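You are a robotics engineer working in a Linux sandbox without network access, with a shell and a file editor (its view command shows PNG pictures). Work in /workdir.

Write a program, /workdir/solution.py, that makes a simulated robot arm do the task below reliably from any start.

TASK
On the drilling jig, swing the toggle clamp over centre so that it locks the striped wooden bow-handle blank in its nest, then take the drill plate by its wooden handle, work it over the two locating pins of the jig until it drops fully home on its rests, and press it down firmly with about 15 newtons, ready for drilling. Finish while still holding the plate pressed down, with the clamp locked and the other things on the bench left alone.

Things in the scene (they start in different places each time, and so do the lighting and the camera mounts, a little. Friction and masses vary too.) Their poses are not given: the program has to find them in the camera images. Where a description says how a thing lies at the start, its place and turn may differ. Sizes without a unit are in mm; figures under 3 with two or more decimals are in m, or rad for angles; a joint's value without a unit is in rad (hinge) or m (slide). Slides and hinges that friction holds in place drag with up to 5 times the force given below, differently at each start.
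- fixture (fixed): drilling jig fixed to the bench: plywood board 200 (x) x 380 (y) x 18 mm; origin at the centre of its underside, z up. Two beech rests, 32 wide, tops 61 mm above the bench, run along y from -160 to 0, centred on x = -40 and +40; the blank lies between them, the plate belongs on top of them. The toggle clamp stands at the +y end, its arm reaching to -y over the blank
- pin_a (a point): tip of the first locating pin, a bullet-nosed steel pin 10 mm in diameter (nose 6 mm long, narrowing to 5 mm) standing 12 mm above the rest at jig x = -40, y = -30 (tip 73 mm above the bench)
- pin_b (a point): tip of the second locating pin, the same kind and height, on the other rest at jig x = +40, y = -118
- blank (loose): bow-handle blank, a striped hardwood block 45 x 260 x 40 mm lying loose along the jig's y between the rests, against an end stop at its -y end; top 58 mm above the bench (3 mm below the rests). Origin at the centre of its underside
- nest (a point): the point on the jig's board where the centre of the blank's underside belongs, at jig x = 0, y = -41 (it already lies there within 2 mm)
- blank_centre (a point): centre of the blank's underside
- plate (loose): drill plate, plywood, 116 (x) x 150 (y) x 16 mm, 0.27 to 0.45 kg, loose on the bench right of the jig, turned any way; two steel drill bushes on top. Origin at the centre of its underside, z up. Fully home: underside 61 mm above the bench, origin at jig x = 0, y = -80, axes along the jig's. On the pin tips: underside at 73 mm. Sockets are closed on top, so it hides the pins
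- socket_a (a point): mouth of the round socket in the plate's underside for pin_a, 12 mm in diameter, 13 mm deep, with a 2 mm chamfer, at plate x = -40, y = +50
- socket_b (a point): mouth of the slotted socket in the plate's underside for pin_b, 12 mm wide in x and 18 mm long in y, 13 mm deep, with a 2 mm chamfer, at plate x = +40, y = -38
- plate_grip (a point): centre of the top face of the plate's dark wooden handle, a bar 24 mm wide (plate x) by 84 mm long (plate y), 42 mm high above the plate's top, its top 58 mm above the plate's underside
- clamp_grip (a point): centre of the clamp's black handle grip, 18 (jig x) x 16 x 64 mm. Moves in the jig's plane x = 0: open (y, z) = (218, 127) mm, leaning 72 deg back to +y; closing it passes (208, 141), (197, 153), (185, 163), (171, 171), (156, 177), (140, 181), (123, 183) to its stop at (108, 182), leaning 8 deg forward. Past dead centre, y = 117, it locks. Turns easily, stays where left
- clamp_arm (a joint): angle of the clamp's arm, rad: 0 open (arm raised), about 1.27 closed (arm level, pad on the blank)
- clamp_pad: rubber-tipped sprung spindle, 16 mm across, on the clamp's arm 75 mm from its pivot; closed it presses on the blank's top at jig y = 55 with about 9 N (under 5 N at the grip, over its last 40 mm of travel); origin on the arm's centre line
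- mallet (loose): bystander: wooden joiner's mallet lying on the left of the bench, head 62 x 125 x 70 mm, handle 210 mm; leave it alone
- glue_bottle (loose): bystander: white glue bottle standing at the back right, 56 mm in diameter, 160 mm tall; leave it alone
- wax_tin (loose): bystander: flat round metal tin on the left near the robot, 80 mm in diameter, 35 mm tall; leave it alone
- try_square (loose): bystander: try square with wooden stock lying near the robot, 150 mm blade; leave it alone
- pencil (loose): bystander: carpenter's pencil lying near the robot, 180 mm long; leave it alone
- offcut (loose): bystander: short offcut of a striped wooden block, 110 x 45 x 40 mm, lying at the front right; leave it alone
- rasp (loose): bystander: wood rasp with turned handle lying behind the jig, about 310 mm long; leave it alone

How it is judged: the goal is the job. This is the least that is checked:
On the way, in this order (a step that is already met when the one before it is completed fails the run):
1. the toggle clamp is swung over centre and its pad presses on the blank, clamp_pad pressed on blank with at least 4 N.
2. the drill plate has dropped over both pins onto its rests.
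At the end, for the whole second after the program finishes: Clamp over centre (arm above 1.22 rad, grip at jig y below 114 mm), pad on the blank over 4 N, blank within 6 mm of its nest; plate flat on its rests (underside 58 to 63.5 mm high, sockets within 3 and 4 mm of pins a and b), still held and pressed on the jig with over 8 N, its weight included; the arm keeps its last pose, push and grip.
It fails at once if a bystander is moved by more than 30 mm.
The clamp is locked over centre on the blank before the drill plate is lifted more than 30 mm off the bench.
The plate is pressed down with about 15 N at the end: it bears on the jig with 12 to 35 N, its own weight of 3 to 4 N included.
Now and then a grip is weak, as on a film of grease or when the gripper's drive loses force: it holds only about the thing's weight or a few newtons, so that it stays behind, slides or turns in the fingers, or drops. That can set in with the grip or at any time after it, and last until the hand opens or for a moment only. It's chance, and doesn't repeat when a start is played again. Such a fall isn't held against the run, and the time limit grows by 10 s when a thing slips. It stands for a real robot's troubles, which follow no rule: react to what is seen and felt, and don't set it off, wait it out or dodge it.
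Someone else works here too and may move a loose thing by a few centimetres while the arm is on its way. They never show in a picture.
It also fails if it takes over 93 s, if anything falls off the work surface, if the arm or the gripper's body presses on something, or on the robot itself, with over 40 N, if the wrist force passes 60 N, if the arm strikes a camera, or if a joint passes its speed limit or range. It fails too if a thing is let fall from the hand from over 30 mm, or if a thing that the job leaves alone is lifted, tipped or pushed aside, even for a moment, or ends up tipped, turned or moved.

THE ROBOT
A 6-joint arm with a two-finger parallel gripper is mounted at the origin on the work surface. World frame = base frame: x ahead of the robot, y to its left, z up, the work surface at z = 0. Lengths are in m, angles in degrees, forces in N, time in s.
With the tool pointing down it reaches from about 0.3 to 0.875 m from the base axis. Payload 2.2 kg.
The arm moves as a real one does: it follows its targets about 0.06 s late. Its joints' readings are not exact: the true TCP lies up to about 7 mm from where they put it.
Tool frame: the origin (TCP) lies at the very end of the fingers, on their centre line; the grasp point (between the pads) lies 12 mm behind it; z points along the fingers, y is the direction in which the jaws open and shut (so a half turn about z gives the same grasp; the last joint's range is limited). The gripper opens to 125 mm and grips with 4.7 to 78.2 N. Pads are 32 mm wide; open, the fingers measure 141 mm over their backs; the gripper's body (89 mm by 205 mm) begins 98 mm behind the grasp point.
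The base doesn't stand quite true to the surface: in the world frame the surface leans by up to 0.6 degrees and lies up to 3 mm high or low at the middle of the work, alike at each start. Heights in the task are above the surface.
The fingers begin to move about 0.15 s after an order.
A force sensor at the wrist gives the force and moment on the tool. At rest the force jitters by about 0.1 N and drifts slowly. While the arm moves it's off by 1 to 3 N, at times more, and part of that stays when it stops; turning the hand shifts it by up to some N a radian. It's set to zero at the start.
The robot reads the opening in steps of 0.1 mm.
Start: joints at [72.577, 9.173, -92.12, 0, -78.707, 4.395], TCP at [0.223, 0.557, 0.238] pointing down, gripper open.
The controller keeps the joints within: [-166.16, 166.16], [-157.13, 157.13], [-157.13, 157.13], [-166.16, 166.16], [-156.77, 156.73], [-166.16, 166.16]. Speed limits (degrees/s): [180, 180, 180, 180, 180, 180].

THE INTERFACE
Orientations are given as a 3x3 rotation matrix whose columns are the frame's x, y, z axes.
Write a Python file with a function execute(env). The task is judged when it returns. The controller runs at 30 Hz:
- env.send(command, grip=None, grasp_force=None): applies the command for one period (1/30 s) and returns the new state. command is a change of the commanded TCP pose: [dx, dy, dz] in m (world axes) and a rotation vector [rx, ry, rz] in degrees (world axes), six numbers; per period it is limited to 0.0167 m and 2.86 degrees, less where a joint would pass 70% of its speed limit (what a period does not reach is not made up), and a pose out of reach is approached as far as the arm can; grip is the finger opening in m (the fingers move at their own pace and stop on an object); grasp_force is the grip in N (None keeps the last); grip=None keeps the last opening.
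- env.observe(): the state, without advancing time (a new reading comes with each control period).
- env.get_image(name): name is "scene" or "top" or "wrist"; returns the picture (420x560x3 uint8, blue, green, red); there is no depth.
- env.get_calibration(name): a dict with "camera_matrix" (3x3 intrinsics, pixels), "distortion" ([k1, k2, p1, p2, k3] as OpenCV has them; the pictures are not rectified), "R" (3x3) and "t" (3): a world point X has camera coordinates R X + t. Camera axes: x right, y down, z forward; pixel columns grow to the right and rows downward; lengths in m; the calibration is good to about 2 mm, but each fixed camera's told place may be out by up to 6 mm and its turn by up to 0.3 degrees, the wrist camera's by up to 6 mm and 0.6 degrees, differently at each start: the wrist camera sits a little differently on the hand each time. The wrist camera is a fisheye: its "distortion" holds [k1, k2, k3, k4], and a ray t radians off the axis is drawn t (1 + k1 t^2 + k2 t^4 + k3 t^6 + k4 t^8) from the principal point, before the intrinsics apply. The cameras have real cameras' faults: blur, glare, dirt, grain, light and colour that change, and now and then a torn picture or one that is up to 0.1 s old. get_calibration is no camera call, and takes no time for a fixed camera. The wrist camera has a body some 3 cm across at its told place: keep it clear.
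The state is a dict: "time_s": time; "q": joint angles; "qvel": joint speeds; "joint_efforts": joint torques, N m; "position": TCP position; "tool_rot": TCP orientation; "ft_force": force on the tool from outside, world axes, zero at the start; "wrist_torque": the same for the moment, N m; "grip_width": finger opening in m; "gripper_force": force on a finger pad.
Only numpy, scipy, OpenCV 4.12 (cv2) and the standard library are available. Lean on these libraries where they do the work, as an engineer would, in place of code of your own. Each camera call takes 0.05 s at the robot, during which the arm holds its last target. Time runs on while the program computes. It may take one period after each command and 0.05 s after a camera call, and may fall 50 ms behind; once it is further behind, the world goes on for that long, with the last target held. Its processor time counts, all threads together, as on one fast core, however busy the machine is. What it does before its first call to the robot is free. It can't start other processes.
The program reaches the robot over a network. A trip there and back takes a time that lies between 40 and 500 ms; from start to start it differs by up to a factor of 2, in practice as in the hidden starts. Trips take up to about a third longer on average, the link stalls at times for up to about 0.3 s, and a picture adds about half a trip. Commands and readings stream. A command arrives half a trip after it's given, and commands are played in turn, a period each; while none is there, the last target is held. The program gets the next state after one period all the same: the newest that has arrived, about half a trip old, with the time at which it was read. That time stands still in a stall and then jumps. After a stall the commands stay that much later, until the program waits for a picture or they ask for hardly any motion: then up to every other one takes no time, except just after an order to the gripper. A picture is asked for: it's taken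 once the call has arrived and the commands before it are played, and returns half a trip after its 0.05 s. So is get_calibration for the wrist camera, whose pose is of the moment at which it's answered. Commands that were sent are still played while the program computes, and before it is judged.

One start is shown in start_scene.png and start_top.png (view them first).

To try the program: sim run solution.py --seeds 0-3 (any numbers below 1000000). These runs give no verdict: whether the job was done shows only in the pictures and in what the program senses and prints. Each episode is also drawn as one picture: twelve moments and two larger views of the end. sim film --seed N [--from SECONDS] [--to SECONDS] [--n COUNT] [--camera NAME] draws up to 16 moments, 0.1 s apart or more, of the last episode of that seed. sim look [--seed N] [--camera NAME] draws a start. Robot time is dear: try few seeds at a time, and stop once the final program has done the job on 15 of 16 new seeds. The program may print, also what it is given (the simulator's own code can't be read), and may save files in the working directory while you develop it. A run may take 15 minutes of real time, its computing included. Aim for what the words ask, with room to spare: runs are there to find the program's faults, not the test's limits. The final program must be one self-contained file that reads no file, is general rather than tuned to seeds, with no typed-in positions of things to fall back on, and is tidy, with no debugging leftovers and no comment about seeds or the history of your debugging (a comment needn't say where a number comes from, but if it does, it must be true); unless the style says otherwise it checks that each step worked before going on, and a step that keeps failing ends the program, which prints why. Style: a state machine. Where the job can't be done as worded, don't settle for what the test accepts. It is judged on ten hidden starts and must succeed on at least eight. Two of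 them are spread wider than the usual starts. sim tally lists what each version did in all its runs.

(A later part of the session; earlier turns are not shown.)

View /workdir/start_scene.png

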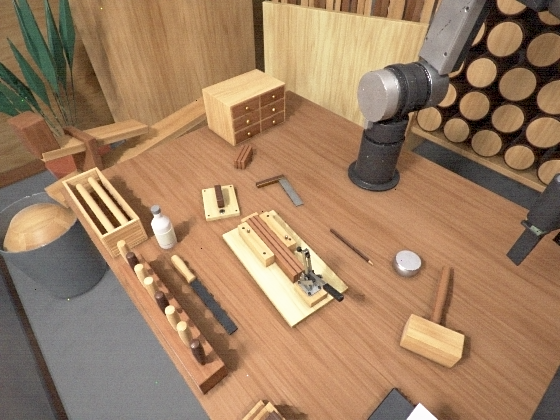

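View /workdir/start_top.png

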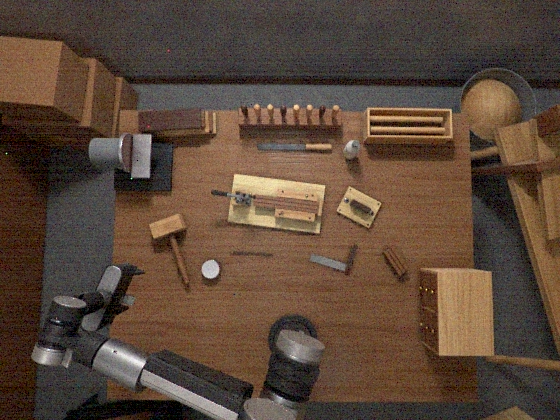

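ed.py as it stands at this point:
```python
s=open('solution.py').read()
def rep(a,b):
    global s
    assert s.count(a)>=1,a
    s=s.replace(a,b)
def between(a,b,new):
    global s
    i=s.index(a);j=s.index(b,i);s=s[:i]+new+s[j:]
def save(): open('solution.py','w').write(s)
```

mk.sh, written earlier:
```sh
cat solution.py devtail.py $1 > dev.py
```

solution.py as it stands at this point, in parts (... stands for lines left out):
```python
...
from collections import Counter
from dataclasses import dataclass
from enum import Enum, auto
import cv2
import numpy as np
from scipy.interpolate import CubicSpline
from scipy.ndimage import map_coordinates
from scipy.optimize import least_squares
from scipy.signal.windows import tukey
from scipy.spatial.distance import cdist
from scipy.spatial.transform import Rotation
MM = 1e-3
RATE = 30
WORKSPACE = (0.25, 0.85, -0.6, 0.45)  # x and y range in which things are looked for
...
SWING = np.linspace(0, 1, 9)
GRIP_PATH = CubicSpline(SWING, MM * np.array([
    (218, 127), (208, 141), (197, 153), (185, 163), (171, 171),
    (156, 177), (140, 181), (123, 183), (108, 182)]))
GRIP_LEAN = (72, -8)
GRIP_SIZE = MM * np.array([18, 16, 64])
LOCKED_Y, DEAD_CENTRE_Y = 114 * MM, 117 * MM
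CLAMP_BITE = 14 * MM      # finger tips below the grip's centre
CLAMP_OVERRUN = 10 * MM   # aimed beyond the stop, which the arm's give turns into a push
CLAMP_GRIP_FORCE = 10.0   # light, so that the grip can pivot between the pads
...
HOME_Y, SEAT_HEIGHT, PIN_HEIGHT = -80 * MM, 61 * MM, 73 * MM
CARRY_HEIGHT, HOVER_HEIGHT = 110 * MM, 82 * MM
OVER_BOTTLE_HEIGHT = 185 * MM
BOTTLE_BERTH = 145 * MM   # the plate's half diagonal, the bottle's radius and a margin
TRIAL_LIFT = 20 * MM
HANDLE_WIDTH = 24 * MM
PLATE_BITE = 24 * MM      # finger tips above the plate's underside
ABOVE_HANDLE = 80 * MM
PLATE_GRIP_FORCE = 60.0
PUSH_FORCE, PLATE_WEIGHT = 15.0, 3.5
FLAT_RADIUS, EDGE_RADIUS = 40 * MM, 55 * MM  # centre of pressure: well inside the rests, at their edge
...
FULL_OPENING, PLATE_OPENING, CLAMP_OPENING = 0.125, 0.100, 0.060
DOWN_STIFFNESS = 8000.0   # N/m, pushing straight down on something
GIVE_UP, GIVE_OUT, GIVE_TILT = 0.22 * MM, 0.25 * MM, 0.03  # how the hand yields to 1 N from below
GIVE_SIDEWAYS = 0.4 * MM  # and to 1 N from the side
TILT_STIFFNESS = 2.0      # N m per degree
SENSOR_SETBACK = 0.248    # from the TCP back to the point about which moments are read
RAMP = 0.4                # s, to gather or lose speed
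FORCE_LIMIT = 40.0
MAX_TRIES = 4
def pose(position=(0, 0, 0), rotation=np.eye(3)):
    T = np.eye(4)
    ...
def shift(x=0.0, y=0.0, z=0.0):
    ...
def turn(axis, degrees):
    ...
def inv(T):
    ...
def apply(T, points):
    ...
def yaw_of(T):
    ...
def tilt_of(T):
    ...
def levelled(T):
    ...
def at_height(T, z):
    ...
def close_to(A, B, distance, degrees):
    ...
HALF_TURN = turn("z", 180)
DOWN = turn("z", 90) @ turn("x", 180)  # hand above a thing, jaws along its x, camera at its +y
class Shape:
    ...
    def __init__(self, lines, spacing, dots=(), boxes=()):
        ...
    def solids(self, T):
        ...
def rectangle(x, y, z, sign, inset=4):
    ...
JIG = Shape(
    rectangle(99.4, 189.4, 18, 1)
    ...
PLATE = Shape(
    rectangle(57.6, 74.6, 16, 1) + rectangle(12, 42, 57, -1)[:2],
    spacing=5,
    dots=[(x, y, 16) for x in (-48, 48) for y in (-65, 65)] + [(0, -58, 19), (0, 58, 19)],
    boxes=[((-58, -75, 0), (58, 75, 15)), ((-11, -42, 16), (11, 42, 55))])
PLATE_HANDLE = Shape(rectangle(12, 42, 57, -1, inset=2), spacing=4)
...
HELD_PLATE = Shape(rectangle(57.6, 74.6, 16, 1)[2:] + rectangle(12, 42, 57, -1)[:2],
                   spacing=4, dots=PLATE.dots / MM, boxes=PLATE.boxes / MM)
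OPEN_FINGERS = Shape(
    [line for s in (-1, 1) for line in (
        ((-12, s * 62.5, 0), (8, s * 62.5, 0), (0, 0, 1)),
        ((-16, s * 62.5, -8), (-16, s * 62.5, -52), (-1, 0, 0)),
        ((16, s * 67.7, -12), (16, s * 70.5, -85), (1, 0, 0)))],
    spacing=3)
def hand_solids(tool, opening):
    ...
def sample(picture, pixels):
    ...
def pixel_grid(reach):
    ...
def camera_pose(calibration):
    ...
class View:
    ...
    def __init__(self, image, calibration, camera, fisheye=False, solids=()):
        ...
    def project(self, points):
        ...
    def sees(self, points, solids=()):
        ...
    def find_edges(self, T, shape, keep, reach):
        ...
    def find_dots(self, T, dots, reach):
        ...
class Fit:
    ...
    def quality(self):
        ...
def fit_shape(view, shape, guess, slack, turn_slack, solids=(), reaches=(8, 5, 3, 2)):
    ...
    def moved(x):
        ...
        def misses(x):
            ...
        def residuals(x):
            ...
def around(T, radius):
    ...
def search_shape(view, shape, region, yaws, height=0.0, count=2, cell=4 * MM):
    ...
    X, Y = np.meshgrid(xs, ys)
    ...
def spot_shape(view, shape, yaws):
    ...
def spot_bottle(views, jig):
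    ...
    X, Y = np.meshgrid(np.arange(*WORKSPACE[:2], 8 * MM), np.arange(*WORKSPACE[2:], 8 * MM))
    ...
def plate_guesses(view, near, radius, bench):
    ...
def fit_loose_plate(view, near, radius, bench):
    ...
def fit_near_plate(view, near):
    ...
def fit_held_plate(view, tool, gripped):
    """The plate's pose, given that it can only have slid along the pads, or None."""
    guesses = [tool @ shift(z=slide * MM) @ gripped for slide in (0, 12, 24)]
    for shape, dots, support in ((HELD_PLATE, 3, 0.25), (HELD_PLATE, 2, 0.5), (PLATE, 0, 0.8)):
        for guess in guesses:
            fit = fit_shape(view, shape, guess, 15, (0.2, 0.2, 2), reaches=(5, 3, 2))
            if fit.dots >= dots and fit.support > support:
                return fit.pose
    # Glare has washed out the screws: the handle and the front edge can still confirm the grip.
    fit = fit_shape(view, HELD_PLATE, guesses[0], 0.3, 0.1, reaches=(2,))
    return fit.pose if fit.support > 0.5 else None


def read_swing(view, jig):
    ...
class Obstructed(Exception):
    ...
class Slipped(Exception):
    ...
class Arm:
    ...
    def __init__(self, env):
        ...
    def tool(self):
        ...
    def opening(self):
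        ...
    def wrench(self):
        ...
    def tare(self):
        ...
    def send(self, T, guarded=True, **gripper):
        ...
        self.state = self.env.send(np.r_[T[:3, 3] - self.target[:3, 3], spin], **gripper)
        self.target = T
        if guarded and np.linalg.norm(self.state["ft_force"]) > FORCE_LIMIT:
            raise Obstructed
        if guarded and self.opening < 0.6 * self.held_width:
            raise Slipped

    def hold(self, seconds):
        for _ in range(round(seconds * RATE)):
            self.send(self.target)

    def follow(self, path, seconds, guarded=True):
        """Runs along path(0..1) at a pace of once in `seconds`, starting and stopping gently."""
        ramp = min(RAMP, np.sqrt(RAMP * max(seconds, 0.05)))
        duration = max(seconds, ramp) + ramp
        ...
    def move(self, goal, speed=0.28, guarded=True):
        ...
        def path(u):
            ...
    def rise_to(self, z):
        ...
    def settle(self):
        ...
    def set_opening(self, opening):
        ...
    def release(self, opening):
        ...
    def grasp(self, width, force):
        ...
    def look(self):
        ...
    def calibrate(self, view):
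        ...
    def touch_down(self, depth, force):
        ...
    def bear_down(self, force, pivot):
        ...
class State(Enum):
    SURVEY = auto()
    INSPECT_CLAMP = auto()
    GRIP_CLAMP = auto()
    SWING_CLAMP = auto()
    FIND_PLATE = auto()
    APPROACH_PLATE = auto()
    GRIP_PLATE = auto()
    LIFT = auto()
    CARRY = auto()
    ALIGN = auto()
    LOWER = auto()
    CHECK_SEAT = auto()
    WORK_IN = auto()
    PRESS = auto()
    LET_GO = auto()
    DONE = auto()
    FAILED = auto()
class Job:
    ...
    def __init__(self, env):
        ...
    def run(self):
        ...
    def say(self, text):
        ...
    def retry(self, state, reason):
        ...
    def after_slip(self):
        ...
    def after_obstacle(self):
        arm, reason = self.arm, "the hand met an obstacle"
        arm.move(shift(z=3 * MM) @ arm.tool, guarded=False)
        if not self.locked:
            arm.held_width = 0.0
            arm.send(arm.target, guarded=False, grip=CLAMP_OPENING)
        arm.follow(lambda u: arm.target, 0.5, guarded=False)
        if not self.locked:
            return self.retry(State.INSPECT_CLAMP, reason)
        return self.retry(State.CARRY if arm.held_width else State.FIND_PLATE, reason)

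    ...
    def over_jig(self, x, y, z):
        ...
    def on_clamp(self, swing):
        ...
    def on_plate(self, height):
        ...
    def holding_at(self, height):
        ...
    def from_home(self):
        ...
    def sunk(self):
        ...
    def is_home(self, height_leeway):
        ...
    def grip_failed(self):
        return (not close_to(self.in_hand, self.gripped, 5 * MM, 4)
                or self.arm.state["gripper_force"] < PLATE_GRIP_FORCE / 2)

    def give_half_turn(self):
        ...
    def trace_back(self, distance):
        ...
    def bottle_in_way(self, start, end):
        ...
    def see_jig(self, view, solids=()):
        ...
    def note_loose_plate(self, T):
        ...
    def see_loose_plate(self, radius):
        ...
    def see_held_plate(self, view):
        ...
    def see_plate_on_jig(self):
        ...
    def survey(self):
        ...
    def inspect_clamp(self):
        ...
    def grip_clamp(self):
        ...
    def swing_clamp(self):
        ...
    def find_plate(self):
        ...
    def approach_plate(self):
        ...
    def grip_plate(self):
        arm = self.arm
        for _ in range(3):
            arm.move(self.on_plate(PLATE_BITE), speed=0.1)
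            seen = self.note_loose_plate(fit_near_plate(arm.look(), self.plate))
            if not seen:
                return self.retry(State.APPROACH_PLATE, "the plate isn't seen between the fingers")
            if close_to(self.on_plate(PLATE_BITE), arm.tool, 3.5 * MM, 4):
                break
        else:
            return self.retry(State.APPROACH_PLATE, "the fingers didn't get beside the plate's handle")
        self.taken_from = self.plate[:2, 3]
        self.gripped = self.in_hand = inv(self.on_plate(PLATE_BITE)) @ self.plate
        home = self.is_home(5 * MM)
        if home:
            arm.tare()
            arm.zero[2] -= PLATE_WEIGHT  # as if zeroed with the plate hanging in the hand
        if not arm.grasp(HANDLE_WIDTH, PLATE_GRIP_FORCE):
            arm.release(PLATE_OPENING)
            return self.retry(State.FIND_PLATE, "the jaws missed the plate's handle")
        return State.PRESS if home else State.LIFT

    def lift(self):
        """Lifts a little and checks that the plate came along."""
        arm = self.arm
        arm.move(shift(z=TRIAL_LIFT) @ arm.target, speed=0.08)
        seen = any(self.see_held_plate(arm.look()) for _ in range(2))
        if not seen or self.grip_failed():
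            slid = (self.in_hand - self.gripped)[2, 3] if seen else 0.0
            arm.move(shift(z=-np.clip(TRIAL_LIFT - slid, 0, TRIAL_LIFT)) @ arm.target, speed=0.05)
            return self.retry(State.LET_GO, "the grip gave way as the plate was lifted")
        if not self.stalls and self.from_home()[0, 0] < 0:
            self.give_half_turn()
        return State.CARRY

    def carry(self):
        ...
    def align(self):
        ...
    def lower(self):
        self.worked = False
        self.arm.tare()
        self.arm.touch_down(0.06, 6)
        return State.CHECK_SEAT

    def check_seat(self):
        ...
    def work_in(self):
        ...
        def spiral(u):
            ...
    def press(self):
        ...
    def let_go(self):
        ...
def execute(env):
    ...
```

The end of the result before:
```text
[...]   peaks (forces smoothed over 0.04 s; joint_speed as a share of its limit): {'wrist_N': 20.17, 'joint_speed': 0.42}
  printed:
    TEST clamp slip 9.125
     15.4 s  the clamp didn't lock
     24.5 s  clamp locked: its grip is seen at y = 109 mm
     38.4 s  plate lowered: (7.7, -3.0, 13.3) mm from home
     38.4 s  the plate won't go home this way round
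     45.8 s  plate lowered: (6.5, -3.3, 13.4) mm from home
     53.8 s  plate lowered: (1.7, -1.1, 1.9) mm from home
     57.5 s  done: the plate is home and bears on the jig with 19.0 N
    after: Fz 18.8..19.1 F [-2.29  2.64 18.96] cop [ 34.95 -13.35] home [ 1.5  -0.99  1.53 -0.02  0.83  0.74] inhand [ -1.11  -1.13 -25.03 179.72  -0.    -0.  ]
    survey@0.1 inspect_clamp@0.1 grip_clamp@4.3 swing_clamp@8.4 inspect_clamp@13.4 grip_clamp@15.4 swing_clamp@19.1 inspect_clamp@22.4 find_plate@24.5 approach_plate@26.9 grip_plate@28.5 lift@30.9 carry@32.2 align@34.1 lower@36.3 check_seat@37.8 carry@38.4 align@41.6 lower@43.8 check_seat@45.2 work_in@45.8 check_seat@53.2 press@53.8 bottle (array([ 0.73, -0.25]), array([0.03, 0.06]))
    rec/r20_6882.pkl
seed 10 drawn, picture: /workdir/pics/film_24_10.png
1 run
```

```bash
cd /workdir; python3 - <<'E'
from ed import *
rep("return fit.pose if fit.support > 0.5 else None","return fit.pose if fit.support > 0.4 else None")
rep('''        return State.PRESS if home else State.LIFT
''','''        self.see_held_plate(arm.look())
        self.gripped = self.in_hand
        return State.PRESS if home else State.LIFT
''')
rep("close_to(self.in_hand, self.gripped, 5 * MM, 4)","close_to(self.in_hand, self.gripped, 4.5 * MM, 4)")
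rep('''            arm.move(shift(z=-np.clip(TRIAL_LIFT - slid, 0, TRIAL_LIFT)) @ arm.target, speed=0.05)
''','''            arm.tare()
            arm.touch_down(TRIAL_LIFT - slid, 6)
''')
rep('''    def hold(self, seconds):
        for _ in range(round(seconds * RATE)):
            self.send(self.target)''','''    def hold(self, seconds, guarded=True):
        for _ in range(round(seconds * RATE)):
            self.send(self.target, guarded)''')
rep("arm.follow(lambda u: arm.target, 0.5, guarded=False)","arm.hold(0.8, guarded=False)")
save()
E
sed -n '1,60p;330,900p' solution.py; sh mk.sh; sim run dev.py --seeds 100-107
```

```text
"""Locks the jig's toggle clamp, then seats the drill plate on its pins and presses it down.

A fixed camera finds the jig and the plate roughly; the wrist camera then fits their edges
and screw heads. The plate looks the same from both ends but belongs on the pins one way
only, so it is tried by feel and given a half turn if it stands on the pin tips.
"""
from collections import Counter
from dataclasses import dataclass
from enum import Enum, auto

import cv2
import numpy as np
from scipy.interpolate import CubicSpline
from scipy.ndimage import map_coordinates
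from scipy.optimize import least_squares
from scipy.signal.windows import tukey
from scipy.spatial.distance import cdist
from scipy.spatial.transform import Rotation

MM = 1e-3
RATE = 30
WORKSPACE = (0.25, 0.85, -0.6, 0.45)  # x and y range in which things are looked for

# Clamp: (y, z) of the grip's centre in the jig and its lean, from open (0) to the stop (1).
SWING = np.linspace(0, 1, 9)
GRIP_PATH = CubicSpline(SWING, MM * np.array([
    (218, 127), (208, 141), (197, 153), (185, 163), (171, 171),
    (156, 177), (140, 181), (123, 183), (108, 182)]))
GRIP_LEAN = (72, -8)
GRIP_SIZE = MM * np.array([18, 16, 64])
LOCKED_Y, DEAD_CENTRE_Y = 114 * MM, 117 * MM
CLAMP_BITE = 14 * MM      # finger tips below the grip's centre
CLAMP_OVERRUN = 10 * MM   # aimed beyond the stop, which the arm's give turns into a push
CLAMP_GRIP_FORCE = 10.0   # light, so that the grip can pivot between the pads

# Plate: heights are those of its underside.
HOME_Y, SEAT_HEIGHT, PIN_HEIGHT = -80 * MM, 61 * MM, 73 * MM
CARRY_HEIGHT, HOVER_HEIGHT = 110 * MM, 82 * MM
OVER_BOTTLE_HEIGHT = 185 * MM
BOTTLE_BERTH = 145 * MM   # the plate's half diagonal, the bottle's radius and a margin
TRIAL_LIFT = 20 * MM
HANDLE_WIDTH = 24 * MM
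PLATE_BITE = 24 * MM      # finger tips above the plate's underside
ABOVE_HANDLE = 80 * MM
PLATE_GRIP_FORCE = 60.0
PUSH_FORCE, PLATE_WEIGHT = 15.0, 3.5
FLAT_RADIUS, EDGE_RADIUS = 40 * MM, 55 * MM  # centre of pressure: well inside the rests, at their edge

# Arm
FULL_OPENING, PLATE_OPENING, CLAMP_OPENING = 0.125, 0.100, 0.060
DOWN_STIFFNESS = 8000.0   # N/m, pushing straight down on something
GIVE_UP, GIVE_OUT, GIVE_TILT = 0.22 * MM, 0.25 * MM, 0.03  # how the hand yields to 1 N from below
GIVE_SIDEWAYS = 0.4 * MM  # and to 1 N from the side
TILT_STIFFNESS = 2.0      # N m per degree
SENSOR_SETBACK = 0.248    # from the TCP back to the point about which moments are read
RAMP = 0.4                # s, to gather or lose speed
FORCE_LIMIT = 40.0
MAX_TRIES = 4


        for axis in (0, 1):
            np.add.at(template, (rows, cols, 2 * level_of + axis), apply(R, shape.bright)[:, axis])
        scores.append(cv2.matchTemplate(field, template, cv2.TM_CCORR) / len(rows))
    scores, found = np.array(scores), []
    for _ in range(count):
        k, row, col = np.unravel_index(scores.argmax(), scores.shape)
        place = shift(xs[col + half], ys[row + half], height)
        found.append((scores[k, row, col], place @ turn("z", yaws[k])))
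        scores[:, max(row - 8, 0):row + 9, max(col - 8, 0):col + 9] = -1
    return found


def spot_shape(view, shape, yaws):
    """The pose of the one clear match in the workspace, or None."""
    (best, T), (second, _) = search_shape(view, shape, WORKSPACE, yaws)
    return T if best > max(0.5, second + 0.08) else None


def spot_bottle(views, jig):
    """The places right of the jig where the views show something tall and white, or None."""
    X, Y = np.meshgrid(np.arange(*WORKSPACE[:2], 8 * MM), np.arange(*WORKSPACE[2:], 8 * MM))
    places = np.c_[X.ravel(), Y.ravel(), np.zeros(X.size)]
    x, y, _ = apply(inv(jig), places).T
    places = places[(y < -0.2) | ((y < 0) & (np.abs(x) > 0.11))]
    scores = []
    for view in views:
        log = np.log(cv2.GaussianBlur(view.image, (0, 0), 1.2) + 12.0)
        bench = np.log(cv2.medianBlur(view.image, 51) + 12.0)
        blue, green, _ = np.moveaxis(log - bench, 2, 0)
        white = np.minimum(blue + 0.4, 2 * (blue - green)).clip(0)
        axis = [view.project(places + (0, 0, z)) for z in np.arange(20, 141, 15) * MM]
        scores.append(np.percentile(sample(white, np.array(axis)), 25, axis=0))
    score = np.sqrt(np.prod(scores, axis=0))
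    return places[score > 0.75 * score.max(), :2] if score.max() > 0.12 else None


def plate_guesses(view, near, radius, bench):
    """Where a loose plate may lie: as expected, flat on the bench, or fallen on the jig."""
    yield near
    region, yaws = around(near, radius), np.arange(0, 180, 6.0)
    yield search_shape(view, PLATE, region, yaws, bench)[0][1]
    handles = [found for height in (0.03, 0.065) for found in
               search_shape(view, PLATE_HANDLE, region, yaws, bench + height, cell=3 * MM)]
    handles.sort(key=lambda found: -found[0])
    top = shift(z=PLATE_HANDLE.points[0, 2])
    for tilt in (np.eye(4), turn("x", 18), turn("x", -18), turn("y", 18), turn("y", -18)):
        for _, T in handles[:3]:
            yield T @ top @ tilt @ inv(top)


def fit_loose_plate(view, near, radius, bench):
    """The plate's pose from the guess that fits best, or None if none convinces."""
    best = Fit(near, 0.0, 0)
    for guess in plate_guesses(view, near, radius, bench):
        best = max(best, fit_shape(view, PLATE, guess, 30, 8), key=lambda fit: fit.quality)
        if best.quality > 1.25:
            break
    on_bench = tilt_of(best.pose) < 4 and abs(best.pose[2, 3] - bench) < 12 * MM
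    return best.pose if best.quality > (0.75 if on_bench else 0.95) else None


def fit_near_plate(view, near):
    """The plate's pose from between the fingers, where too little shows to tell its tilt."""
    fit = fit_shape(view, PLATE, near, 20, (0.1, 0.1, 8))
    return fit.pose if fit.quality > 0.72 else None


def fit_held_plate(view, tool, gripped):
    """The plate's pose, given that it can only have slid along the pads, or None."""
    guesses = [tool @ shift(z=slide * MM) @ gripped for slide in (0, 12, 24)]
    for shape, dots, support in ((HELD_PLATE, 3, 0.25), (HELD_PLATE, 2, 0.5), (PLATE, 0, 0.8)):
        for guess in guesses:
            fit = fit_shape(view, shape, guess, 15, (0.2, 0.2, 2), reaches=(5, 3, 2))
            if fit.dots >= dots and fit.support > support:
                return fit.pose
    # Glare has washed out the screws: the handle and the front edge can still confirm the grip.
    fit = fit_shape(view, HELD_PLATE, guesses[0], 0.3, 0.1, reaches=(2,))
    return fit.pose if fit.support > 0.4 else None


def read_swing(view, jig):
    """How far the clamp's handle is swung (0 open, 1 at the stop), or None if it isn't seen."""
    corners = np.array(list(np.ndindex(2, 2, 2))) * GRIP_SIZE - GRIP_SIZE / 2
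    swings, scores = np.linspace(0, 1.05, 85), []
    for swing in swings:
        lean = GRIP_LEAN[0] + swing * (GRIP_LEAN[1] - GRIP_LEAN[0])
        grip = jig @ shift(0, *GRIP_PATH(swing)) @ turn("x", -lean)
        hull = cv2.convexHull(view.project(apply(grip, corners)).astype(np.float32))[:, 0]
        sides = np.roll(hull, -1, axis=0) - hull
        lengths = np.linalg.norm(sides, axis=1)
        outward = (sides[:, ::-1] * (1, -1) / lengths[:, None])[:, None]
        rim = hull[:, None] + np.linspace(0.1, 0.9, 9)[:, None] * sides[:, None]
        contrast = sample(view.log, rim + 1.2 * outward) - sample(view.log, rim - 1.2 * outward)
        scores.append(np.average(contrast.mean(axis=1), weights=lengths))
    return swings[np.argmax(scores)] if max(scores) > 0.1 else None


# ------------------------------------------------------------------ arm

class Obstructed(Exception):
    """The wrist felt more force than any step of the job needs."""


class Slipped(Exception):
    """The jaws closed on nothing while they should hold something."""


class Arm:
    """Absolute moves, pictures and force readings over the delayed, incremental interface."""

    def __init__(self, env):
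        self.env = env
        self.calibration = env.get_calibration("wrist")
        self.state = env.observe()
        self.target = self.tool
        self.mount = inv(self.tool) @ camera_pose(self.calibration)
        self.zero = np.zeros(6)
        self.held_width = 0.0

    @property
    def tool(self):
        return pose(self.state["position"], self.state["tool_rot"])

    @property
    def opening(self):
        return self.state["grip_width"]

    @property
    def wrench(self):
        return np.r_[self.state["ft_force"], self.state["wrist_torque"]] - self.zero

    def tare(self):
        self.zero = self.zero + self.settle()

    def send(self, T, guarded=True, **gripper):
        spin = Rotation.from_matrix(T[:3, :3] @ self.target[:3, :3].T).as_rotvec(degrees=True)
        self.state = self.env.send(np.r_[T[:3, 3] - self.target[:3, 3], spin], **gripper)
        self.target = T
        if guarded and np.linalg.norm(self.state["ft_force"]) > FORCE_LIMIT:
            raise Obstructed
        if guarded and self.opening < 0.6 * self.held_width:
            raise Slipped

    def hold(self, seconds, guarded=True):
        for _ in range(round(seconds * RATE)):
            self.send(self.target, guarded)

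    def follow(self, path, seconds, guarded=True):
        """Runs along path(0..1) at a pace of once in `seconds`, starting and stopping gently."""
        ramp = min(RAMP, np.sqrt(RAMP * max(seconds, 0.05)))
        duration = max(seconds, ramp) + ramp
        pace = tukey(int(duration * RATE) + 2, 2 * ramp / duration)[1:-1]
        for u in np.cumsum(pace) / pace.sum():
            self.send(path(u), guarded)

    def move(self, goal, speed=0.28, guarded=True):
        """Moves in a line; the hand turns by way of straight ahead, inside the last joint's range."""
        start, yaw = self.target, yaw_of(goal) - yaw_of(self.target)
        travel = goal[:3, 3] - start[:3, 3]
        tilt = Rotation.from_matrix((inv(turn("z", yaw) @ start) @ goal)[:3, :3]).as_rotvec()

        def path(u):
            R = (turn("z", u * yaw) @ start)[:3, :3] @ Rotation.from_rotvec(u * tilt).as_matrix()
            return pose(start[:3, 3] + u * travel, R)

        angle = np.hypot(yaw, np.degrees(np.linalg.norm(tilt)))
        self.follow(path, max(np.linalg.norm(travel) / speed, angle / 75), guarded)

    def rise_to(self, z):
        if self.target[2, 3] < z:
            self.move(at_height(self.target, z))

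    def settle(self):
        """Waits until every command is played, and returns the mean wrench at rest."""
        self.hold(0.15)
        self.env.get_calibration("wrist")  # answered only after the commands before it
        readings = []
        for _ in range(4):
            self.send(self.target)
            readings.append(self.wrench)
        return np.mean(readings, axis=0)

    def set_opening(self, opening):
        """Orders the fingers to an opening; they travel while the arm goes on."""
        self.held_width = 0.0
        self.send(self.target, grip=opening)

    def release(self, opening):
        self.set_opening(opening)
        self.hold(0.3)
        self.settle()

    def grasp(self, width, force):
        """Closes the jaws; true if they stop on something of the given width."""
        self.send(self.target, grip=0.0, grasp_force=force)
        self.hold(0.4)
        for _ in range(3):
            self.settle()
            if self.opening < width + 3 * MM:
                break
        if abs(self.opening - width) < 3 * MM:
            self.held_width = width
        return self.held_width > 0

    def look(self):
        self.hold(0.25)
        image = self.env.get_image("wrist")
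        self.state = self.env.observe()
        return View(image, self.calibration, self.tool @ self.mount, True,
                    hand_solids(self.tool, self.opening))

    def calibrate(self, view):
        """Corrects the camera's mount, and the view, by where the open fingers appear."""
        solids, view.solids = view.solids, []
        fingers = fit_shape(view, OPEN_FINGERS, self.tool, 6, 0.4)
        if fingers.support > 0.7:
            self.mount = inv(fingers.pose) @ view.camera
        view.camera, view.solids = self.tool @ self.mount, solids
        return fingers.support > 0.7

    def touch_down(self, depth, force):
        """Sinks until something bears; the target never leads the last reading by much."""
        sag, floor = self.tool[2, 3] - self.target[2, 3], self.target[2, 3] - depth
        for _ in range(8 * RATE):
            if self.wrench[2] > force or self.target[2, 3] < floor:
                break
            lowest = self.tool[2, 3] - sag - 3 * MM
            z = np.clip(lowest, self.target[2, 3] - 0.012 / RATE, self.target[2, 3])
            self.send(at_height(self.target, z))

    def bear_down(self, force, pivot):
        """Pushes with a force through a point in the tool's frame, tilting to lie flat.

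        The hand aims off by as much as the arm will yield under that force. Returns how far
        from the point the centre of pressure ends up.
        """
        touching = shift(z=self.settle()[2] / DOWN_STIFFNESS) @ self.target
        centre = apply(touching, pivot)
        lever = centre - apply(touching, (0, 0, -SENSOR_SETBACK))
        out = np.r_[centre[:2], 0] / np.linalg.norm(centre[:2])
        push, levelling = 0.75 * force, np.zeros(3)
        for _ in range(6):
            tilt = levelling + push * GIVE_TILT * np.cross((0, 0, 1), out)
            aim = pose(centre - push * (GIVE_OUT * out + (0, 0, GIVE_UP)),
                       Rotation.from_rotvec(tilt, degrees=True).as_matrix())
            self.move(aim @ shift(*-centre) @ touching)
            wrench = self.settle()
            error, moment = force - wrench[2], (wrench[3:] - np.cross(lever, wrench[:3])) * (1, 1, 0)
            off_centre = np.linalg.norm(moment) / max(wrench[2], force / 2)
            flat = off_centre < FLAT_RADIUS
            if abs(error) < 1.8 and flat:
                break
            push += error * (0.75 if error > 0 else 1.1)  # the joints stick when easing off
            if not flat:
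                levelling += moment / TILT_STIFFNESS
        return off_centre


# ------------------------------------------------------------------ the job

class State(Enum):
    SURVEY = auto()
    INSPECT_CLAMP = auto()
    GRIP_CLAMP = auto()
    SWING_CLAMP = auto()
    FIND_PLATE = auto()
    APPROACH_PLATE = auto()
    GRIP_PLATE = auto()
    LIFT = auto()
    CARRY = auto()
    ALIGN = auto()
    LOWER = auto()
    CHECK_SEAT = auto()
    WORK_IN = auto()
    PRESS = auto()
    LET_GO = auto()
    DONE = auto()
    FAILED = auto()


class Job:
    """The state machine: each state is the method of its name and returns the next state."""

    def __init__(self, env):
        self.env, self.arm = env, Arm(env)
        self.setbacks = Counter()
        self.calibrated = False
        self.jig = self.plate = self.bottle = None  # in the world
        self.gripped = self.in_hand = None  # the plate in the tool's frame: as taken, and now
< truncated lines 350-495 >
... camera doesn't show the jig and its clamp"
        arm.set_opening(FULL_OPENING)
        arm.rise_to(self.jig[2, 3] + 0.235)
        arm.move(self.over_jig(-0.09, 0.03 - 0.03 * self.setbacks[unseen], 0.26))
        view = arm.look()
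        self.calibrated = self.calibrated or arm.calibrate(view)
        yaws = yaw_of(self.jig) + np.arange(-6, 7, 2.0)
        guess = search_shape(view, JIG, around(self.jig, 0.04), yaws, self.jig[2, 3])[0][1]
        fit = fit_shape(view, JIG, guess, 30, (0.4, 0.4, 5))
        swing = read_swing(view, fit.pose) if fit.support > 0.7 else None
        if swing is None:
            return self.retry(State.INSPECT_CLAMP, unseen)
        self.jig, grip_y = fit.pose, GRIP_PATH(swing)[0]
        self.swing = min(swing, 1.0) if swing > 0.12 else 0.0
        self.locked = grip_y < (DEAD_CENTRE_Y if self.stop_felt else LOCKED_Y)
        if self.locked:
            self.say(f"clamp locked: its grip is seen at y = {grip_y / MM:.0f} mm")
            return State.FIND_PLATE
        return self.retry(State.GRIP_CLAMP, "the clamp didn't lock") if self.swung else State.GRIP_CLAMP

    def grip_clamp(self):
        arm = self.arm
        arm.set_opening(CLAMP_OPENING)
        arm.move(shift(z=0.09) @ self.on_clamp(self.swing))
        self.see_jig(arm.look())
        arm.move(self.on_clamp(self.swing), speed=0.15)
        if not arm.grasp(GRIP_SIZE[0], CLAMP_GRIP_FORCE):
            arm.release(CLAMP_OPENING)
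            return self.retry(State.INSPECT_CLAMP, "the jaws missed the clamp's grip")
        across = self.jig[:3, 0]  # the grip has drawn the hand into the clamp's true plane
        self.jig = shift(*across * (across @ (arm.tool - arm.target)[:3, 3])) @ self.jig
        arm.move(self.on_clamp(self.swing))
        return State.SWING_CLAMP

    def swing_clamp(self):
        arm, start, back = self.arm, self.swing, self.jig[:3, 1]
        self.swung, self.stop_felt = True, False
        arm.follow(lambda u: self.on_clamp(start + u * (1 - start)), 2.2 * (1 - start))
        arm.move(shift(*-CLAMP_OVERRUN * back) @ arm.target, speed=0.03)
        self.stop_felt = arm.settle()[:3] @ back > 8
        arm.move(shift(*0.7 * (arm.tool - arm.target)[:3, 3]) @ arm.target)
        arm.release(CLAMP_OPENING)
        return State.INSPECT_CLAMP

    def find_plate(self):
        arm, unseen = self.arm, "the wrist camera doesn't show the plate"
        tries = self.setbacks[unseen]
        arm.set_opening(PLATE_OPENING)
        arm.rise_to(0.19)
        self.plate = levelled(self.plate)
        arm.move(at_height(self.on_plate(0), 0.22 + 0.02 * tries) @ shift(x=-0.03))
        if not self.see_loose_plate(0.16 + 0.03 * tries):
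            self.trace_back(0.12)
            return self.retry(State.FIND_PLATE, unseen)
        return State.APPROACH_PLATE

    def approach_plate(self):
        """Comes just above the handle and looks again, as the plate may have been moved."""
        for _ in range(3):
            if tilt_of(self.plate) > 45:
                self.say("giving up: the plate lies too steeply to be taken by its handle")
                return State.FAILED
            self.arm.move(self.on_plate(ABOVE_HANDLE))
            if not self.see_loose_plate(0.1):
                break
            if close_to(self.on_plate(ABOVE_HANDLE), self.arm.tool, 25 * MM, 12):
                return State.GRIP_PLATE
        return self.retry(State.FIND_PLATE, "the hand didn't get above the plate")

    def grip_plate(self):
        arm = self.arm
        for _ in range(3):
            arm.move(self.on_plate(PLATE_BITE), speed=0.1)
            seen = self.note_loose_plate(fit_near_plate(arm.look(), self.plate))
            if not seen:
                return self.retry(State.APPROACH_PLATE, "the plate isn't seen between the fingers")
            if close_to(self.on_plate(PLATE_BITE), arm.tool, 3.5 * MM, 4):
                break
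        else:
            return self.retry(State.APPROACH_PLATE, "the fingers didn't get beside the plate's handle")
        self.taken_from = self.plate[:2, 3]
        self.gripped = self.in_hand = inv(self.on_plate(PLATE_BITE)) @ self.plate
        home = self.is_home(5 * MM)
        if home:
            arm.tare()
            arm.zero[2] -= PLATE_WEIGHT  # as if zeroed with the plate hanging in the hand
        if not arm.grasp(HANDLE_WIDTH, PLATE_GRIP_FORCE):
            arm.release(PLATE_OPENING)
            return self.retry(State.FIND_PLATE, "the jaws missed the plate's handle")
        self.see_held_plate(arm.look())
        self.gripped = self.in_hand
        return State.PRESS if home else State.LIFT

    def lift(self):
        """Lifts a little and checks that the plate came along."""
        arm = self.arm
        arm.move(shift(z=TRIAL_LIFT) @ arm.target, speed=0.08)
        seen = any(self.see_held_plate(arm.look()) for _ in range(2))
        if not seen or self.grip_failed():
            slid = (self.in_hand - self.gripped)[2, 3] if seen else 0.0
            arm.tare()
            arm.touch_down(TRIAL_LIFT - slid, 6)
            return self.retry(State.LET_GO, "the grip gave way as the plate was lifted")
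        if not self.stalls and self.from_home()[0, 0] < 0:
            self.give_half_turn()
        return State.CARRY

    def carry(self):
        """Keeps the plate low, where a fall does least harm, unless the bottle is in the way."""
        arm, goal = self.arm, self.holding_at(CARRY_HEIGHT)
        start, end = arm.target[:2, 3], goal[:2, 3]
        if np.linalg.norm(end - start) > 0.05 and self.bottle_in_way(start, end):
            goal = self.holding_at(OVER_BOTTLE_HEIGHT)
        arm.rise_to(goal[2, 3])
        arm.move(goal)
        return State.ALIGN

    def align(self):
        """Squares the plate with the jig, both measured in the same picture."""
        for height in (CARRY_HEIGHT, HOVER_HEIGHT):
            self.arm.move(self.holding_at(height), speed=0.2)
            if not self.see_plate_on_jig():
                return self.retry(State.ALIGN, "the plate and the jig aren't both seen")
        self.arm.move(self.holding_at(HOVER_HEIGHT - 3 * MM))
        return State.LOWER

    def lower(self):
        self.worked = False
        self.arm.tare()
        self.arm.touch_down(0.06, 6)
        return State.CHECK_SEAT

    def check_seat(self):
        if not self.see_plate_on_jig():
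            return self.retry(State.CHECK_SEAT, "the lowered plate and the jig aren't both seen")
        x, y, z = self.from_home()[:3, 3]
        self.say(f"plate lowered: ({x / MM:.1f}, {y / MM:.1f}, {z / MM:.1f}) mm from home")
seed 100: ran (45.77 s, 1.09 s of it while the program computed)
  peaks (forces smoothed over 0.04 s; joint_speed as a share of its limit): {'wrist_N': 20.11, 'joint_speed': 0.41}
  printed:
     14.8 s  clamp locked: its grip is seen at y = 109 mm
     30.9 s  plate lowered: (3.0, 0.7, 12.4) mm from home
     30.9 s  the plate won't go home this way round
     40.1 s  plate lowered: (1.5, 0.2, 1.0) mm from home
     43.1 s  done: the plate is home and bears on the jig with 19.9 N
    after: Fz 19.9..20.1 F [-4.98 -1.1  19.95] cop [16.83 13.44] home [1.62 0.24 0.5  0.1  0.4  0.4 ] inhand [   0.05   -0.99  -24.71 -179.93   -0.01   -0.  ]
    survey@0.1 inspect_clamp@0.1 grip_clamp@3.9 swing_clamp@8.0 inspect_clamp@12.8 find_plate@14.8 approach_plate@18.2 grip_plate@19.7 lift@22.8 carry@24.0 align@26.8 lower@29.0 check_seat@30.3 carry@30.9 align@34.2 lower@36.4 check_seat@39.4 press@40.1 bottle (array([ 0.75, -0.24]), array([0.03, 0.06]))
    rec/r22_8335.pkl
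seed 101: ran (52.68 s, 1.1 s of it while the program computed)
  peaks (forces smoothed over 0.04 s; joint_speed as a share of its limit): {'wrist_N': 19.35, 'joint_speed': 0.41}
  printed:
     16.9 s  clamp locked: its grip is seen at y = 111 mm
     34.3 s  plate lowered: (2.4, -0.1, 12.0) mm from home
     34.3 s  the plate won't go home this way round
     44.3 s  plate lowered: (1.6, -0.0, -0.1) mm from home
     49.9 s  done: the plate is home and bears on the jig with 19.8 N
    after: Fz 19.7..20.0 F [-3.09  1.27 19.89] cop [20.63 -7.07] home [ 1.4   0.15 -0.39  0.04  0.03  0.41] inhand [ -0.67  -0.62 -25.97   0.08  -0.01   0.01]
    survey@0.2 inspect_clamp@0.2 grip_clamp@5.0 swing_clamp@9.5 inspect_clamp@14.7 find_plate@16.9 approach_plate@20.2 grip_plate@21.9 lift@25.4 carry@26.8 align@29.2 lower@31.8 check_seat@33.5 carry@34.3 align@37.5 lower@40.0 check_seat@43.5 press@44.3 bottle (array([ 0.77, -0.23]), array([0.03, 0.04]))
    rec/r23_8339.pkl
seed 102: ran (43.68 s, 1.37 s of it while the program computed)
  peaks (forces smoothed over 0.04 s; joint_speed as a share of its limit): {'wrist_N': 19.53, 'joint_speed': 0.25}; upsets: ['plate was moved 26 mm at 21.1 s']
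  printed:
      4.3 s  the wrist camera doesn't show the jig and its clamp
      5.5 s  the wrist camera doesn't show the jig and its clamp
     18.8 s  clamp locked: its grip is seen at y = 108 mm
     37.3 s  plate lowered: (1.4, -0.0, 0.9) mm from home
     40.9 s  done: the plate is home and bears on the jig with 18.2 N
    after: Fz 18.1..18.3 F [-3.27  0.05 18.14] cop [-1.9  -5.99] home [ 1.2   0.16  0.85  0.07 -0.15  0.23] inhand [ -0.55  -1.71 -24.59   0.26  -0.02   0.  ]
    survey@0.1 inspect_clamp@0.1 inspect_clamp@4.3 inspect_clamp@5.5 grip_clamp@6.8 swing_clamp@11.4 inspect_clamp@16.5 find_plate@18.8 approach_plate@21.9 grip_plate@23.7 lift@27.2 carry@28.5 align@31.2 lower@33.6 check_seat@36.6 press@37.3 bottle (array([ 0.74, -0.3 ]), array([0.02, 0.02]))
    rec/r21_8333.pkl
seed 103: ran (52.83 s, 1.22 s of it while the program computed)
  peaks (forces smoothed over 0.04 s; joint_speed as a share of its limit): {'wrist_N': 21.45, 'joint_speed': 0.41}; upsets: ['plate was moved 18 mm at 19.4 s']
  printed:
     16.9 s  clamp locked: its grip is seen at y = 109 mm
     35.1 s  plate lowered: (2.1, -0.4, 11.4) mm from home
     35.1 s  the plate won't go home this way round
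     44.7 s  plate lowered: (1.2, -0.4, -0.1) mm from home
     50.0 s  done: the plate is home and bears on the jig with 19.4 N
    after: Fz 19.3..19.6 F [-1.33 -0.25 19.42] cop [-18.92   9.38] home [ 1.25 -0.38 -0.42  0.38  0.67 -0.  ] inhand [ -0.29  -1.71 -27.63 179.8    0.02  -0.01]
    survey@0.1 inspect_clamp@0.1 grip_clamp@5.2 swing_clamp@9.5 inspect_clamp@14.6 find_plate@16.9 approach_plate@20.2 grip_plate@22.0 lift@25.6 carry@26.9 align@29.7 lower@32.4 check_seat@34.4 carry@35.1 align@38.4 lower@40.9 check_seat@44.0 press@44.7 bottle (array([ 0.72, -0.3 ]), array([0.03, 0.05]))
    rec/r24_8336.pkl
seed 104: ran (45.73 s, 0.98 s of it while the program computed)
  peaks (forces smoothed over 0.04 s; joint_speed as a share of its limit): {'wrist_N': 19.36, 'joint_speed': 0.41}
  printed:
     15.4 s  clamp locked: its grip is seen at y = 109 mm
     30.3 s  plate lowered: (2.8, 0.6, 11.7) mm from home
     30.3 s  the plate won't go home this way round
     39.1 s  plate lowered: (1.7, 0.0, 1.3) mm from home
     43.0 s  done: the plate is home and bears on the jig with 19.2 N
    after: Fz 19.1..19.4 F [-3.23 -0.04 19.21] cop [37.18  4.8 ] home [ 1.62 -0.03  0.47  0.3   1.12 -0.2 ] inhand [ -0.92  -0.89 -25.52 179.79   0.02  -0.  ]
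    survey@0.1 inspect_clamp@0.1 grip_clamp@4.4 swing_clamp@8.5 inspect_clamp@13.4 find_plate@15.4 approach_plate@17.9 grip_plate@19.5 lift@22.6 carry@23.8 align@25.9 lower@28.1 check_seat@29.7 carry@30.3 align@33.6 lower@35.8 check_seat@38.4 press@39.1 bottle (array([ 0.73, -0.26]), array([0.02, 0.02]))
    rec/r25_11672.pkl
seed 105: ran (55.86 s, 1.21 s of it while the program computed)
  peaks (forces smoothed over 0.04 s; joint_speed as a share of its limit): {'wrist_N': 21.42, 'joint_speed': 0.41}; upsets: ['plate was moved 29 mm at 20.2 s']
  printed:
     16.4 s  clamp locked: its grip is seen at y = 111 mm
     36.8 s  plate lowered: (3.0, 0.3, 9.5) mm from home
     36.8 s  the plate won't go home this way round
     47.0 s  plate lowered: (1.5, -0.3, -2.6) mm from home
     53.1 s  done: the plate is home and bears on the jig with 19.3 N
    after: Fz 19.2..19.4 F [-9.66  0.54 19.34] cop [34.    2.12] home [ 1.29 -0.28 -2.35 -0.22  0.85 -0.17] inhand [ -1.41  -1.81 -28.89 179.55   0.01  -0.  ]
    survey@0.1 inspect_clamp@0.1 grip_clamp@4.8 swing_clamp@9.1 inspect_clamp@14.2 find_plate@16.4 approach_plate@19.6 grip_plate@22.5 lift@26.2 carry@27.5 align@30.5 lower@33.6 check_seat@36.1 carry@36.8 align@40.1 lower@42.5 check_seat@46.3 press@47.0 bottle (array([ 0.72, -0.2 ]), array([0.04, 0.05]))
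    rec/r28_11675.pkl
seed 106: ran (46.98 s, 1.02 s of it while the program computed)
  peaks (forces smoothed over 0.04 s; joint_speed as a share of its limit): {'wrist_N': 23.57, 'joint_speed': 0.42}
  printed:
     15.9 s  clamp locked: its grip is seen at y = 109 mm
     32.0 s  plate lowered: (3.3, -0.0, 12.3) mm from home
     32.0 s  the plate won't go home this way round
     40.8 s  plate lowered: (0.7, -0.4, -0.6) mm from home
     44.3 s  done: the plate is home and bears on the jig with 20.2 N
    after: Fz 20.0..20.3 F [-6.    1.96 20.16] cop [13.13 21.2 ] home [ 0.68 -0.4  -0.54  0.07  0.3  -0.01] inhand [ -0.24  -2.24 -30.17 179.92  -0.02  -0.  ]
    survey@0.2 inspect_clamp@0.2 grip_clamp@4.8 swing_clamp@8.9 inspect_clamp@13.8 find_plate@15.9 approach_plate@18.9 grip_plate@20.5 lift@23.7 carry@24.9 align@27.4 lower@29.6 check_seat@31.4 carry@32.0 align@35.3 lower@37.5 check_seat@40.2 press@40.8 bottle (array([ 0.76, -0.22]), array([0.04, 0.06]))
    rec/r26_12030.pkl
seed 107: ran (48.78 s, 1.11 s of it while the program computed)
  peaks (forces smoothed over 0.04 s; joint_speed as a share of its limit): {'wrist_N': 21.2, 'joint_speed': 0.42}
  printed:
     16.6 s  clamp locked: its grip is seen at y = 109 mm
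     33.1 s  plate lowered: (2.0, -0.3, 10.5) mm from home
     33.1 s  the plate won't go home this way round
     42.8 s  plate lowered: (2.5, 0.0, -1.8) mm from home
     46.1 s  done: the plate is home and bears on the jig with 20.0 N
    after: Fz 19.9..20.2 F [-1.14 -2.4  20.03] cop [12.21 36.1 ] home [ 2.29  0.22 -2.28  0.12 -0.06  0.28] inhand [ -0.57  -1.38 -28.42   0.19   0.     0.  ]
    survey@0.1 inspect_clamp@0.1 grip_clamp@5.2 swing_clamp@9.4 inspect_clamp@14.4 find_plate@16.6 approach_plate@19.5 grip_plate@21.2 lift@24.5 carry@25.8 align@28.1 lower@30.5 check_seat@32.4 carry@33.1 align@36.4 lower@38.8 check_seat@42.1 press@42.8 bottle (array([ 0.75, -0.25]), array([0.03, 0.04]))
    rec/r27_12086.pkl
seed 100 drawn, picture: /workdir/pics/film_32_100.png
seed 101 drawn, picture: /workdir/pics/film_32_101.png
seed 102 drawn, picture: /workdir/pics/film_32_102.png
seed 103 drawn, picture: /workdir/pics/film_32_103.png
seed 104 drawn, picture: /workdir/pics/film_32_104.png
seed 105 drawn, picture: /workdir/pics/film_32_105.png
seed 106 drawn, picture: /workdir/pics/film_32_106.png
seed 107 drawn, picture: /workdir/pics/film_32_107.png
8 run
```

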